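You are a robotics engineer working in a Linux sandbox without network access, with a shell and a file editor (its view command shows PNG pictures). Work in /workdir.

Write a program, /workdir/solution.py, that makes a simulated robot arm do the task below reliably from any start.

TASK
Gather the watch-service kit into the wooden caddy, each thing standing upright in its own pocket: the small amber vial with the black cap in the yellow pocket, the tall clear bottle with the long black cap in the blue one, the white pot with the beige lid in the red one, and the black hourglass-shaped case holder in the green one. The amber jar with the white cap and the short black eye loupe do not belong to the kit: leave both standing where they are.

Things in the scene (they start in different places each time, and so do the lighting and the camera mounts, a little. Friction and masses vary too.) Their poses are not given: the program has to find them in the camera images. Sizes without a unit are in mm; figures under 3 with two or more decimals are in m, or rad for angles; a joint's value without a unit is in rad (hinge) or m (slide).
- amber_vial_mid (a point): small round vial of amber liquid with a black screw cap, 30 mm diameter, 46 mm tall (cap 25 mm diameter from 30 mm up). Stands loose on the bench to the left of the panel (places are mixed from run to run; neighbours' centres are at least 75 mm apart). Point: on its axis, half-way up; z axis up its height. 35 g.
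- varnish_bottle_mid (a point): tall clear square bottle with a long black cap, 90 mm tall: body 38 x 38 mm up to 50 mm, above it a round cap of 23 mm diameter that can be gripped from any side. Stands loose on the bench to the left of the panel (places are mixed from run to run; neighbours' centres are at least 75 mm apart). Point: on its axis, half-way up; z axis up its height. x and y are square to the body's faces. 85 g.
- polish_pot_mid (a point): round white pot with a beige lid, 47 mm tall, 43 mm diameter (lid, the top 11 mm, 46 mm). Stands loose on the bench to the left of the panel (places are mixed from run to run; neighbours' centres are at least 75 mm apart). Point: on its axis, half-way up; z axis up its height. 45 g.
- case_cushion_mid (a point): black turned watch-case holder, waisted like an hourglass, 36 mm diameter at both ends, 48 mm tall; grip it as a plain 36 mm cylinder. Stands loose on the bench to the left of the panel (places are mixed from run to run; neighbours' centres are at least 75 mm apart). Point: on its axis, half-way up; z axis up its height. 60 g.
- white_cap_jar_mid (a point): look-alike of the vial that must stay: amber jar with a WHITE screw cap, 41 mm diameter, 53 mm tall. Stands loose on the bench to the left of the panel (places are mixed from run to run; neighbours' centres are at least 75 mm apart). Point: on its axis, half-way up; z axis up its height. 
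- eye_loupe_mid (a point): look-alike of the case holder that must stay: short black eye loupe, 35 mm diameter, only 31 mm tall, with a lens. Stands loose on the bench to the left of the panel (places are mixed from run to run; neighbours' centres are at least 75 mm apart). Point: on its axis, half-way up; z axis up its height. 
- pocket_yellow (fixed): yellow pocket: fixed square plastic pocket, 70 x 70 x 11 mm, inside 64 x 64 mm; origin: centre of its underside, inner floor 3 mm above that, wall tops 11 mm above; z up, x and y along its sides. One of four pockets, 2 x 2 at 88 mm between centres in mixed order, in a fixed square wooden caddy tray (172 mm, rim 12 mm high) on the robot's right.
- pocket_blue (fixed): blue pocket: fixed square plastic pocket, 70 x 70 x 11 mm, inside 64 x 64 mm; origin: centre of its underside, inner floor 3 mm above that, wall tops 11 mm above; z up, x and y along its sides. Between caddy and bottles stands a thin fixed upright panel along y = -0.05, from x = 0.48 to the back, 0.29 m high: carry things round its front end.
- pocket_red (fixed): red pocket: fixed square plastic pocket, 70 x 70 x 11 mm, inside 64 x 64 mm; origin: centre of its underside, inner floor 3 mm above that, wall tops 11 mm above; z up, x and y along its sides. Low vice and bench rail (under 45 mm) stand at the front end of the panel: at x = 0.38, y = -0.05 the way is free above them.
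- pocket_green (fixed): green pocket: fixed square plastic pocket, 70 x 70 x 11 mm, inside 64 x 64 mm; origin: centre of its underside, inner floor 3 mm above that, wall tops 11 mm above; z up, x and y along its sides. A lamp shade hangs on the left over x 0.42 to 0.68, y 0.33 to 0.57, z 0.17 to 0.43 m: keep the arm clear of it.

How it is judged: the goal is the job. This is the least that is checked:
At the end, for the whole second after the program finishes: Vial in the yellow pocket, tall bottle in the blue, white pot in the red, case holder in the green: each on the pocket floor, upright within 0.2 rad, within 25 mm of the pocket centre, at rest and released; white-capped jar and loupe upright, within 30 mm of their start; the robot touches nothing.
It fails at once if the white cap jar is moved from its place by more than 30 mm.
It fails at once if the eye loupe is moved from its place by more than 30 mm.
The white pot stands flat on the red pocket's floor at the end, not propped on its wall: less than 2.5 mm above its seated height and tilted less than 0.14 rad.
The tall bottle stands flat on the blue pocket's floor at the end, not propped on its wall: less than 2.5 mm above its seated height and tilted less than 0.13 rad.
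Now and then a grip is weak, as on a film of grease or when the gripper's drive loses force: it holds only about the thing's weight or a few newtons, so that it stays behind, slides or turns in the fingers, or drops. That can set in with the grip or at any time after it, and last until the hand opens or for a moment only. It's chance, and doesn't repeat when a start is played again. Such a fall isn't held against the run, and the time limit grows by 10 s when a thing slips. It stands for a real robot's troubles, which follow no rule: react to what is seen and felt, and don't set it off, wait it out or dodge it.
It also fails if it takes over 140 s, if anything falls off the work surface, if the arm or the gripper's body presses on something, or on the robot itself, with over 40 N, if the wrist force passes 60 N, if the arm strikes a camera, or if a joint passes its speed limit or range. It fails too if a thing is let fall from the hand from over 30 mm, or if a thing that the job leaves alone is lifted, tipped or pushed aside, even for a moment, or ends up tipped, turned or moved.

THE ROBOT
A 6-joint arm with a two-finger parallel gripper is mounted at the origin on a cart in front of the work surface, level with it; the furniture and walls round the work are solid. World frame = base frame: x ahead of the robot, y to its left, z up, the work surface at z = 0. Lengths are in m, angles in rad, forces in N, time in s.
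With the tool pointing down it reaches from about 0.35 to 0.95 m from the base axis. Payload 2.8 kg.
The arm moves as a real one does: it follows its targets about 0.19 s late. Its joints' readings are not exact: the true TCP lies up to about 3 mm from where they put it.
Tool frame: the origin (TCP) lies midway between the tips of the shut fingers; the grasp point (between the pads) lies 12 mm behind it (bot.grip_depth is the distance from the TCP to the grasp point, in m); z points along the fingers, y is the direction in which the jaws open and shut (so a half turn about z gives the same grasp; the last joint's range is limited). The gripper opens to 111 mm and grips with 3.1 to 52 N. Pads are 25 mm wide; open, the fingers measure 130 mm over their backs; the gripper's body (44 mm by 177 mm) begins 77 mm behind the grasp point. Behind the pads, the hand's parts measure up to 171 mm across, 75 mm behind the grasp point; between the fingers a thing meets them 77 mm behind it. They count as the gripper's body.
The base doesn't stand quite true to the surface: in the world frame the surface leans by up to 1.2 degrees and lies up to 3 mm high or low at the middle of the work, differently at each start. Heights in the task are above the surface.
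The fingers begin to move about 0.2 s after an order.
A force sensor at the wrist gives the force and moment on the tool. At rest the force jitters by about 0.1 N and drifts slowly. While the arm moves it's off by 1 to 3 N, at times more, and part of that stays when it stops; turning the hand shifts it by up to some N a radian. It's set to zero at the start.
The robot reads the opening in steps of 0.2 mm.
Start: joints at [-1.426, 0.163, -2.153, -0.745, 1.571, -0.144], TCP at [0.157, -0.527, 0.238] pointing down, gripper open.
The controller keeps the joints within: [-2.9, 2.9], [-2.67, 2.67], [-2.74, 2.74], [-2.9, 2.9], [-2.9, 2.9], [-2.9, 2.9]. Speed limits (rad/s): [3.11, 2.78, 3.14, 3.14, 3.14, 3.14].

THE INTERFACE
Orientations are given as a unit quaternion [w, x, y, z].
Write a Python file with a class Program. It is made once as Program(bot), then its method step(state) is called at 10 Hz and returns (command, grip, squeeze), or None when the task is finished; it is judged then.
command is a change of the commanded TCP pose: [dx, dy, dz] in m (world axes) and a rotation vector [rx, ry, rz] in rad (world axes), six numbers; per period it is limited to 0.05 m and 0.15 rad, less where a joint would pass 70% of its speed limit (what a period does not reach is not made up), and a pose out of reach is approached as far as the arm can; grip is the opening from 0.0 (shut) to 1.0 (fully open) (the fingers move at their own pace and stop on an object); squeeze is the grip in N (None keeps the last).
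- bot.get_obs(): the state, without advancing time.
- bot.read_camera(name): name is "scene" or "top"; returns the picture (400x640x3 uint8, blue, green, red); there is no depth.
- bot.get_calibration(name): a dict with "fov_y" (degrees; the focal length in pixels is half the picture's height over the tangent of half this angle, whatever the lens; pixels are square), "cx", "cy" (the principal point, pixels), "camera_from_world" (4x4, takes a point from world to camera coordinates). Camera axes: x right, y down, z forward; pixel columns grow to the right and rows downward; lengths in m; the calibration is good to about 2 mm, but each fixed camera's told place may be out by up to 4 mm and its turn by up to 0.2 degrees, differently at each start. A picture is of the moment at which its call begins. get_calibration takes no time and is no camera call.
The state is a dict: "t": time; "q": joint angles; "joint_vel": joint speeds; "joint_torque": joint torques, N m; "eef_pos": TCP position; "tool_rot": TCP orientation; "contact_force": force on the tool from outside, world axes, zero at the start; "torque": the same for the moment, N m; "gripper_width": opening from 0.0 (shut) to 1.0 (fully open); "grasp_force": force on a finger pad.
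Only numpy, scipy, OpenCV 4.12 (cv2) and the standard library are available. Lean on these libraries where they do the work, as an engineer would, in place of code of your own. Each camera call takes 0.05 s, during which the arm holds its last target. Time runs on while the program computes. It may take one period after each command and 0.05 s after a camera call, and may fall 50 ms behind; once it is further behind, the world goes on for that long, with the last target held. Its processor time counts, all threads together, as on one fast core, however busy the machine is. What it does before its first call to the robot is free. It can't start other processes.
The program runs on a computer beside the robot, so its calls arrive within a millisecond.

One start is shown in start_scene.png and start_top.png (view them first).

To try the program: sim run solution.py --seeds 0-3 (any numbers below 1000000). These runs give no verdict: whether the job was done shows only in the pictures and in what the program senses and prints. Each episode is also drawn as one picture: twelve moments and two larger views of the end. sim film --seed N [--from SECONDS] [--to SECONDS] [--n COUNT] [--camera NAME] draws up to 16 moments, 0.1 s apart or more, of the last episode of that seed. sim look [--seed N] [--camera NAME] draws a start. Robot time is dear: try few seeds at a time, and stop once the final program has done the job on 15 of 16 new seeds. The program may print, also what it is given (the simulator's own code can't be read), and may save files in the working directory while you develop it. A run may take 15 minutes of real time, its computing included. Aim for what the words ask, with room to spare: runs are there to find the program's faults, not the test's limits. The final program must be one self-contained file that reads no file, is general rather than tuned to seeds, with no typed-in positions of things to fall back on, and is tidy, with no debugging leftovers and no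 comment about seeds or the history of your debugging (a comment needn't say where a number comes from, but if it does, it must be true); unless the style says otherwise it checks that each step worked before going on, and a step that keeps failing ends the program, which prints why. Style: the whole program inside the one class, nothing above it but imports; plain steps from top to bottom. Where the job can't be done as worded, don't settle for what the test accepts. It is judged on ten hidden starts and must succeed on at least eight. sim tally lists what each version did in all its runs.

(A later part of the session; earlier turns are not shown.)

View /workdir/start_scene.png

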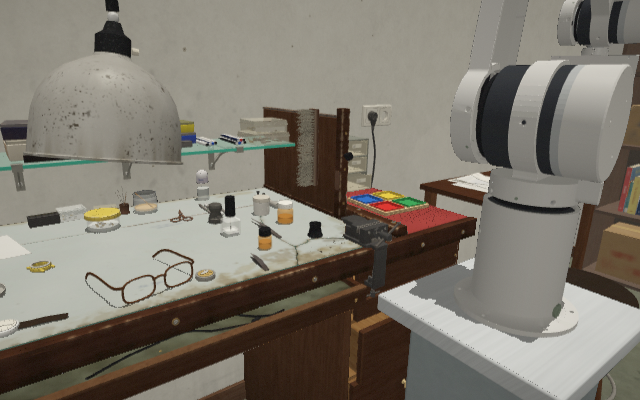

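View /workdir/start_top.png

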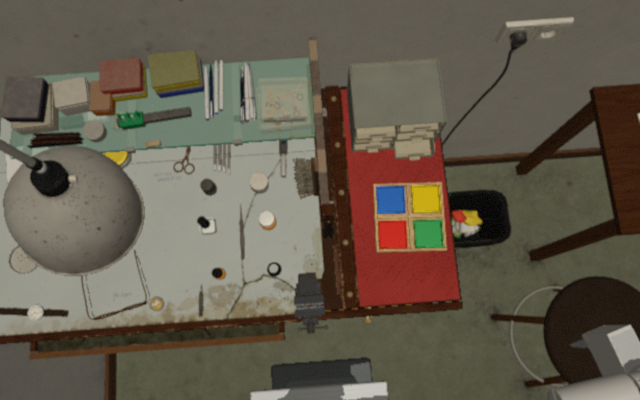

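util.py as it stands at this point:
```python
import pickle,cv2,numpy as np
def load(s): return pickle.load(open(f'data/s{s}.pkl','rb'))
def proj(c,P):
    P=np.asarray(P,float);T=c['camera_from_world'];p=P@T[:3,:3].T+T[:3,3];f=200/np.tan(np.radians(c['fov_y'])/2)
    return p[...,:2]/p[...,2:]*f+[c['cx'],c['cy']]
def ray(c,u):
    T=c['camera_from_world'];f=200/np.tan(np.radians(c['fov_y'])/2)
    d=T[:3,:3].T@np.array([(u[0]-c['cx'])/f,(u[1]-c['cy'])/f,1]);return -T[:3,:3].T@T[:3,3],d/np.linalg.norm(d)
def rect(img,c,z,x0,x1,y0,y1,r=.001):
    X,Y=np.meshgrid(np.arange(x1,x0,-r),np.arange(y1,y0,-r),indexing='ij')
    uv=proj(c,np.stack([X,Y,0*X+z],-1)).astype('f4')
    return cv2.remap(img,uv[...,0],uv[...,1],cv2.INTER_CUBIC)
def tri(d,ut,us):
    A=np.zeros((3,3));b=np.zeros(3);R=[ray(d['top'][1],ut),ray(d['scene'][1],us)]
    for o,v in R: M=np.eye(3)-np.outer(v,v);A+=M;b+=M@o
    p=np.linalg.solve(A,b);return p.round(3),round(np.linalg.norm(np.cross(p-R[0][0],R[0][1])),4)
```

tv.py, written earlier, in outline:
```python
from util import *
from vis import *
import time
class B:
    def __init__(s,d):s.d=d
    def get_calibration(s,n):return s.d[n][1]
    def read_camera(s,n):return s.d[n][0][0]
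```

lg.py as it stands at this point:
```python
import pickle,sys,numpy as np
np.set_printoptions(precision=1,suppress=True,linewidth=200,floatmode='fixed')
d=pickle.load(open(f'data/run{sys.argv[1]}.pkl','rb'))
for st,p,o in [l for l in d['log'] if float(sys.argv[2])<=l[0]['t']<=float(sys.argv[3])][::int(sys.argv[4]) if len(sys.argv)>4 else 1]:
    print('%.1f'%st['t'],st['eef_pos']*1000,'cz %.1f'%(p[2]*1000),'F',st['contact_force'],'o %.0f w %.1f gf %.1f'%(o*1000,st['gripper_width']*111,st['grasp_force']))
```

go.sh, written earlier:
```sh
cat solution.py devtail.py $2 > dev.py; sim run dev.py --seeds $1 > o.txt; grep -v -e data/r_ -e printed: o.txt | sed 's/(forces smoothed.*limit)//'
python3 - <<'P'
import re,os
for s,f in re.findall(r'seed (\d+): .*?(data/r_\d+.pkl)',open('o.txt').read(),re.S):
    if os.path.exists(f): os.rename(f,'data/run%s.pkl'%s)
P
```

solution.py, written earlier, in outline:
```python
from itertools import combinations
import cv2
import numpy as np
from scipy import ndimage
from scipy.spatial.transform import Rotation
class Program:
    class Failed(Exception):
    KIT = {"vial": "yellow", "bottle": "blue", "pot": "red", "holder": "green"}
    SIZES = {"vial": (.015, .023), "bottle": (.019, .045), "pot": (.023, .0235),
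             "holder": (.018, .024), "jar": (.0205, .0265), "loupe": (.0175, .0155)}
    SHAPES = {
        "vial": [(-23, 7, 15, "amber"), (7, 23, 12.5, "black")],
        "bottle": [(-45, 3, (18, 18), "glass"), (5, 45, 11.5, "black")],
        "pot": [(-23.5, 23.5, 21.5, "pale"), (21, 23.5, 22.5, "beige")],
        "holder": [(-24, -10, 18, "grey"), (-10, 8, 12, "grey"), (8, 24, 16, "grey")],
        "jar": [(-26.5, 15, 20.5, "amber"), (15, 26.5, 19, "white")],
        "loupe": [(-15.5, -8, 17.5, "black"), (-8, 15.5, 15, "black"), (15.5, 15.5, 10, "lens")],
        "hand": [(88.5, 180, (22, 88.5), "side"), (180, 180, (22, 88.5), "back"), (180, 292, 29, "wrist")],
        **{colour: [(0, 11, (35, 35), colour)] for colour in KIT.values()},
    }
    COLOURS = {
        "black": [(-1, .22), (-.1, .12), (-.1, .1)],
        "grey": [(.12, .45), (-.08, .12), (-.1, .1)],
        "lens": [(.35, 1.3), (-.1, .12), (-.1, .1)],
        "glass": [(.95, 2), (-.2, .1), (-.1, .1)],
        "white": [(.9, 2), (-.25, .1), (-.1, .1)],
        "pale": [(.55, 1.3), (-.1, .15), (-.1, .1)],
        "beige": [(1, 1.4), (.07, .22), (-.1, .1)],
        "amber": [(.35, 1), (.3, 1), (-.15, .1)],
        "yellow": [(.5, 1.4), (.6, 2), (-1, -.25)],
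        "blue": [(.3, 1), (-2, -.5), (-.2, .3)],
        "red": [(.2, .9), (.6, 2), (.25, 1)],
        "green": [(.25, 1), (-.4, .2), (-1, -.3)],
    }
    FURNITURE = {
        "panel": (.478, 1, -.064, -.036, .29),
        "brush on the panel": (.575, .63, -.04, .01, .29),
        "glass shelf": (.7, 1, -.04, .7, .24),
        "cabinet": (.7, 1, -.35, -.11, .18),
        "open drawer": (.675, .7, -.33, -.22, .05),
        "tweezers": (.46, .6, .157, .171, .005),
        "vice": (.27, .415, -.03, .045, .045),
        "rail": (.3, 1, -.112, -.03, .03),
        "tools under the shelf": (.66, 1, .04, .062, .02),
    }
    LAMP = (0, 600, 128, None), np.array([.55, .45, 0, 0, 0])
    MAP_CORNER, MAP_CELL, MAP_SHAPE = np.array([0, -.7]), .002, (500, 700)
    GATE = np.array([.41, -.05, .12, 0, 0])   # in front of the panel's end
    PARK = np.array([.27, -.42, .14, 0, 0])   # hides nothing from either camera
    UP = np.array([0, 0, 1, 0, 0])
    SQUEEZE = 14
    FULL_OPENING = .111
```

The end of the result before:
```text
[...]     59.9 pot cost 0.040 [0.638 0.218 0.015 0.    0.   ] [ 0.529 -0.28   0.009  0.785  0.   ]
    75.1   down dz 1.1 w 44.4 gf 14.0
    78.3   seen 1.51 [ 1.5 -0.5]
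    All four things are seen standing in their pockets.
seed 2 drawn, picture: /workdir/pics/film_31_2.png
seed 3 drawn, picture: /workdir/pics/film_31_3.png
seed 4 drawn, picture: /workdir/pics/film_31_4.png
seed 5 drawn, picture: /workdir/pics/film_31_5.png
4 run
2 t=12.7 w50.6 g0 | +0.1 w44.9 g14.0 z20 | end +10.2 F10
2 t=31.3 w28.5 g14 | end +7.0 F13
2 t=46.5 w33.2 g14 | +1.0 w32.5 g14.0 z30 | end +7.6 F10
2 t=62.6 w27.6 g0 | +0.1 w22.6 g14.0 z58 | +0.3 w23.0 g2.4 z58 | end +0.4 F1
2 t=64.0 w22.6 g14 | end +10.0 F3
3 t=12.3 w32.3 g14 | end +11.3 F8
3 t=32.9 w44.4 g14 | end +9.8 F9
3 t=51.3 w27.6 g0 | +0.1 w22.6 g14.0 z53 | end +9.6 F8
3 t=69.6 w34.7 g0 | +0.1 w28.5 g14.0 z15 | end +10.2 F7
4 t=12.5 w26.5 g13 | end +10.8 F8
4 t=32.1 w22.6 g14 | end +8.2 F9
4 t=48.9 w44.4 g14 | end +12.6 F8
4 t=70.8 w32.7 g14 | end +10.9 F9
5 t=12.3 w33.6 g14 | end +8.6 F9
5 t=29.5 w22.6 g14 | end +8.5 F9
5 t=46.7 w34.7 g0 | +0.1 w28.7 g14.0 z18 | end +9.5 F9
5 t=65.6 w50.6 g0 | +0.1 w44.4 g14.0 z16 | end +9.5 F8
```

```bash
cd /workdir; cat > drop.py <<'E'

Dev=Program
class Program(Dev):
    DROPS=__DROPS__
    def carry(s,name,place,width):
        s.todo=getattr(s,'todo',dict(s.DROPS));y=s.todo.pop(name,None);w=s.width();n=0
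        for c in super().carry(name,place,width):
            if y is not None and s.pose[1]<y and n<4:
                if n==0:s.say('  LETGO',name,s.pose)
                n+=1;s.fake=True;c=(c[0],(w+.0025)/.111,c[2])
            yield c
    def grasp(s,w):
        s.fake=False;return (yield from super().grasp(w))
    def grip_is_firm(s): return s.fake or super().grip_is_firm()
    def plan_order(s):
        o=super().plan_order();return o[:max(o.index(n) for n in s.DROPS)+1]
E
dr(){ sed "s/__DROPS__/$2/" drop.py > d_.py; bash go.sh $1 d_.py; }
dr 5 "{'holder':0.0,'bottle':-0.05,'vial':-0.09}"; dr 8 "{'pot':-0.06,'vial':0.02,'holder':-0.13}"
```

```text
seed 5: ran (28.19 s, 9.09 s of it while the program computed)
  peaks : {'wrist_N': 1.32, 'joint_speed': 0.31}
    4.0 shift [-1.2  0.  -0.3] [-4.1 -3.8 -4. ]
    4.0 plane [-0.003 -0.003  0.021]
    4.0 holder cost 0.038 [0.442 0.081 0.016 0.419 0.   ] [ 0.615 -0.285  0.011 -0.262  0.   ]
    14.1   LETGO holder [ 0.41   -0.0097  0.0741  0.      0.    ]
    Try 1 for the holder: the grip gave way
    17.6   FOUND holder [ 0.4365 -0.0475  0.0143  0.05    1.5708] 1.3594247
    Try 2 for the holder: there is no room for the hand to take it
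    19.6   FOUND holder [ 0.4365 -0.048   0.0143 -0.     -1.5708] 1.3640685
    Try 3 for the holder: there is no room for the hand to take it
    21.7   FOUND holder [ 0.4365 -0.047   0.0143  0.05    1.5708] 1.3612344
    Try 4 for the holder: there is no room for the hand to take it
    23.7   FOUND holder [ 0.4365 -0.047   0.0143  0.05    1.5708] 1.3545986
    Try 5 for the holder: there is no room for the hand to take it
    25.8   FOUND holder [ 0.4365 -0.047   0.0143  0.05    1.5708] 1.3685833
    Stopped: the holder is not in its pocket after 5 tries
seed 5 drawn, picture: /workdir/pics/film_32_5.png
1 run
seed 8: ran (29.24 s, 8.74 s of it while the program computed)
  peaks : {'wrist_N': 1.44, 'joint_speed': 0.31}
    4.0 shift [-1.2 -0.3 -0.3] [-3.  -1.  -7.3]
    4.0 plane [-0.0045 -0.006  -0.003 ]
    4.0 holder cost 0.036 [0.431 0.089 0.013 0.698 0.   ] [ 0.471 -0.195  0.016  0.     0.   ]
    15.5   LETGO holder [ 0.4131 -0.1402  0.0583  0.      0.    ]
    Try 1 for the holder: the grip gave way
    19.1   FOUND holder [ 0.359  -0.1765  0.015  -0.7981 -1.5708] 1.7472683
    Try 2 for the holder: there is no room for the hand to take it
    21.1   FOUND holder [ 0.362  -0.1725  0.0151 -0.7981 -1.5708] 1.714581
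    Try 3 for the holder: there is no room for the hand to take it
    23.1   FOUND holder [ 0.362  -0.172   0.015  -0.7981 -1.5708] 1.7121897
    Try 4 for the holder: there is no room for the hand to take it
    25.0   FOUND holder [ 0.362  -0.172   0.0149 -0.7981 -1.5708] 1.7138859
    Try 5 for the holder: there is no room for the hand to take it
    26.9   FOUND holder [ 0.362  -0.172   0.0151 -0.7981 -1.5708] 1.7053044
    Stopped: the holder is not in its pocket after 5 tries
seed 8 drawn, picture: /workdir/pics/film_33_8.png
1 run
```

```bash
cd /workdir; cat > last.py <<'E'
from util import *
import sys
rows=[]
for a in sys.argv[1:]:
    s,_,t=a.partition('@');d=pickle.load(open(f'data/run{s}.pkl','rb'));row=[]
    for c,(w,h,k) in(('top',(300,170,3)),('scene',(300,170,3))):
        im=min([x for x in d['shots'] if x[0]==c],key=lambda x:abs(x[2]['t']-float(t or 999)))[1];u=proj(d['cal'][c],[.5,-.03 if c=='top' else .03,.02])
        row.append(cv2.resize(cv2.getRectSubPix(np.uint8(255*(im/255)**.75),(w,h),u),None,fx=k,fy=k,interpolation=cv2.INTER_CUBIC))
    rows.append(np.hstack(row))
cv2.imwrite('a.png',np.vstack(rows))
E
python3 last.py 5 8; sim film --seed 8 --from 15.4 --to 17 --n 16 --camera scene
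```

View /workdir/a.png

View /workdir/pics/film_32_5.png

```text
picture: /workdir/pics/part_0_8.png
```

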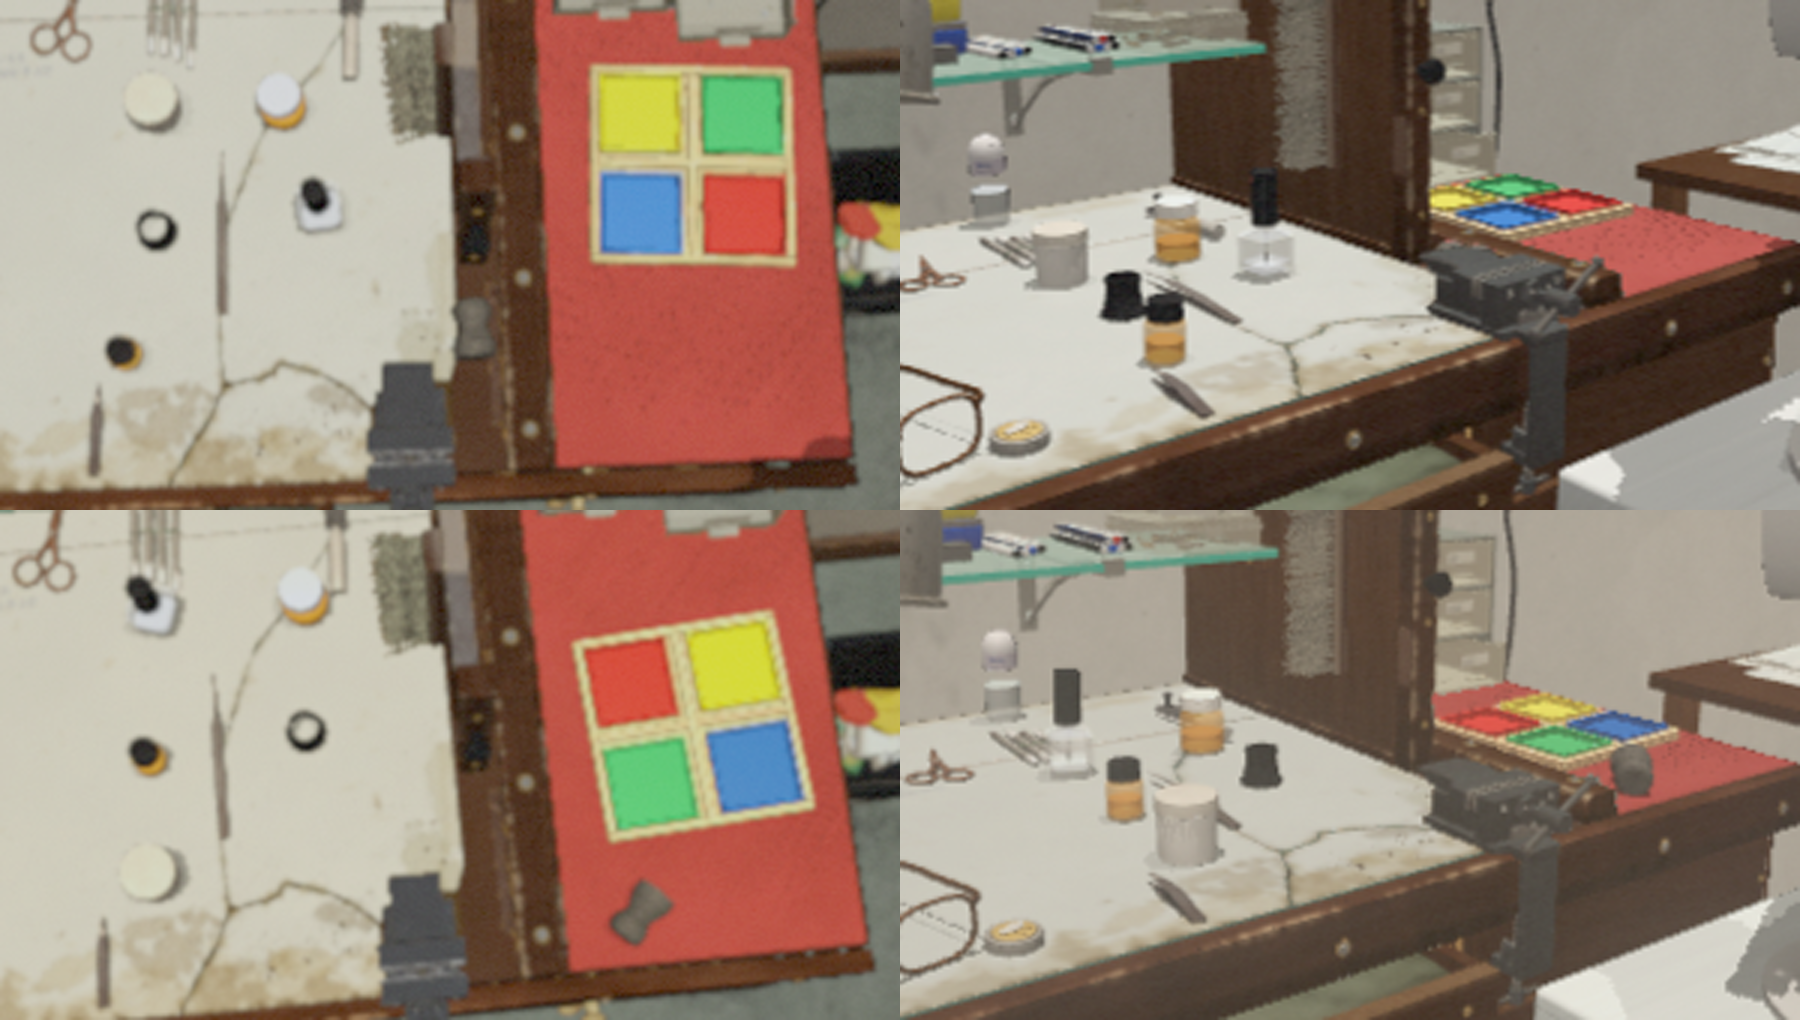

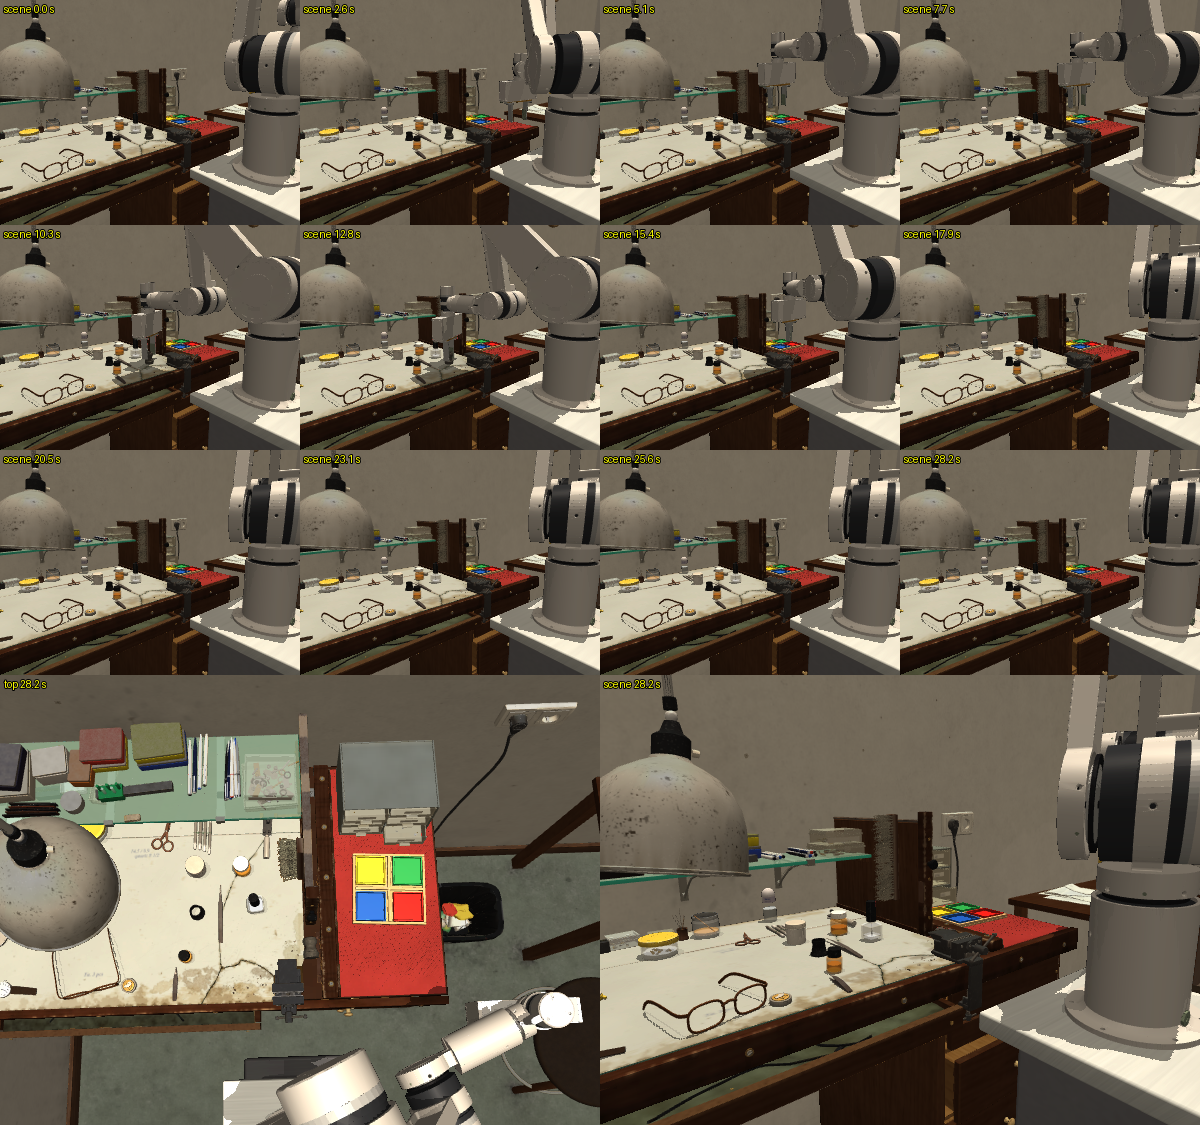

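```bash
cd /workdir; cat > prof.py <<'E'
from tv import B,load,np,cv2
from solution import Program
acc={n:[] for n in Program.KIT}
for s in range(24):
    P=Program(B(load(s)));v=P.look();P.find_things(v)
    for n in acc:
        p=P.things[n];d=p[:3]-P.eye('scene');d/=np.linalg.norm(d);u=np.cross(d,[0,0,1]);u/=np.linalg.norm(u);A=np.array([[0,0,-1],u])
        sp=np.arange(-.012,.012,.0005);g=p[:3]+P.grid(sp,sp)@A;c=g[P.match(v,'scene',n,p,g).argmax()]
        sp=np.arange(-200,200)*.00025;uv=np.float32(P.project('scene',c+P.grid(sp,sp)@A)).reshape(400,400,2)
        acc[n].append(cv2.remap(v['scene']['tones'][0],uv,None,cv2.INTER_LINEAR))
im=cv2.cvtColor(np.uint8(np.clip(np.hstack([np.median(a,0) for a in acc.values()])*200,0,255)),8)
im[::40,::4]=im[::4,::40]=(0,0,255);cv2.imwrite('a.png',im)
E
python3 prof.py; cat > t_.py <<'E'

Dev=Program
class Program(Dev):
    def plan_order(s): return ['vial']
    def transfer(s,n):
        s.opening=0
        for x,y,z in((.395,.005,.05),(.435,-.05,.015),(.41,-.092,.032)):
            p=np.array([x,y,.06,0,0]);yield from s.follow([np.r_[s.pose[:2],p[2:]],p,p+(z-.06)*s.UP],.08,s.touch(8));yield from s.settle()
            yield from s.follow([p-.07*s.UP],.01,s.touch(2.5));s.say(x,y,s.state['eef_pos'][2]-s.surface(p))
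        yield from s.follow([p],.1,lambda:0)
        yield None
E
bash go.sh 9 t_.py
```

View /workdir/a.png

```text
seed 9: stopped at 10.19 s: the force at the wrist passed 60 N (10.19 s, 0.95 s of it while the program computed)
  peaks : {'wrist_N': 61.63, 'joint_speed': 0.31}
    4.1 shift [-7.7 -1.8 -1.7] [-0.3  1.3 -4.7]
    4.1 plane [-0.007 -0.003 -0.006]
    8.8 0.395 0.005 0.04876614752469025
seed 9 drawn, picture: /workdir/pics/film_34_9.png
1 run
```

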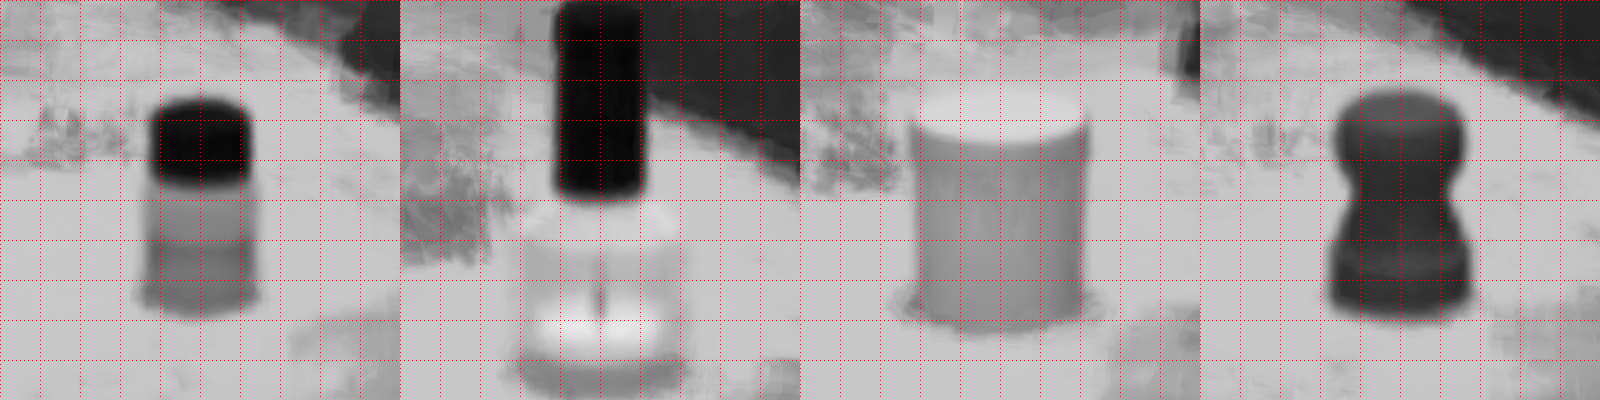

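```bash
cd /workdir; python3 lg.py 9 9.3 11; ls data/run*; cat > hf.py <<'E'
from util import *
from solution import Program
np.set_printoptions(precision=1,suppress=True,linewidth=200)
class RB:
    def __init__(s,d): s.d=d;s.i=0
    def get_calibration(s,n):return s.d['cal'][n]
    def read_camera(s,n):return s.d['shots'][2*s.i+(n=='scene')][1]
if __name__=='__main__':
  A={'scene':[],'top':[]}
  for s in(0,1,2,3,4,5,8):
    d=pickle.load(open(f'data/run{s}.pkl','rb'));b=RB(d);b.i=1;P=Program(b);v=P.look();P.cameras=d['cams'];h=np.r_[d['shots'][2][2]['eef_pos'],0,0]
    for c in A:
        u=P.project(c,h+[0,0,.15,0,0]).round();im=cv2.resize(cv2.getRectSubPix(b.read_camera(c),(110,160 if c=='scene' else 70),u+.5),None,fx=4,fy=4,interpolation=cv2.INTER_CUBIC)
        for part in P.SHAPES['hand']:
            H=cv2.convexHull(np.float32(P.project(c,P.corners(part,h))-u-.5));cv2.polylines(im,[np.int32((H*4+[219.5,im.shape[0]/2-.5])*16)],True,(0,0,255),1,cv2.LINE_AA,4)
        A[c].append(im)
  cv2.imwrite('a.png',np.vstack([np.hstack(A[c][i:i+4]) for i in(0,3) for c in A]))
E
python3 hf.py
```

View /workdir/a.png

```text
9.3 [394.3   4.9  43.6] cz 43.4 F [-0.3  0.4 -0.4] o 0 w 0.4 gf 0.0
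9.4 [394.5   4.8  44.2] cz 43.0 F [-0.4  0.0 -0.4] o 0 w 0.4 gf 0.0
9.6 [394.4   4.7  44.2] cz 42.5 F [ 0.0  0.1 -0.4] o 0 w 0.4 gf 0.0
9.7 [394.4   4.7  44.1] cz 41.9 F [-0.1  0.0 -0.5] o 0 w 0.4 gf 0.0
9.8 [394.4   4.7  44.1] cz 41.2 F [-0.2 -0.1 -0.2] o 0 w 0.4 gf 0.0
9.8 [394.4   4.7  44.2] cz 40.6 F [-0.0 -0.3  0.0] o 0 w 0.4 gf 0.0
9.9 [394.5   4.5  43.9] cz 40.0 F [ 0.0  0.0 -0.2] o 0 w 0.4 gf 0.0
10.1 [395.2   3.4  42.7] cz 39.4 F [-0.8  0.2 -0.0] o 0 w 0.4 gf 0.0
10.2 [395.4   3.1  42.0] cz 42.5 F [-24.1  14.9  55.4] o 0 w 0.4 gf 27.8
data/run0.pkl
data/run1.pkl
data/run2.pkl
data/run3.pkl
data/run4.pkl
data/run5.pkl
data/run8.pkl
data/run9.pkl
```

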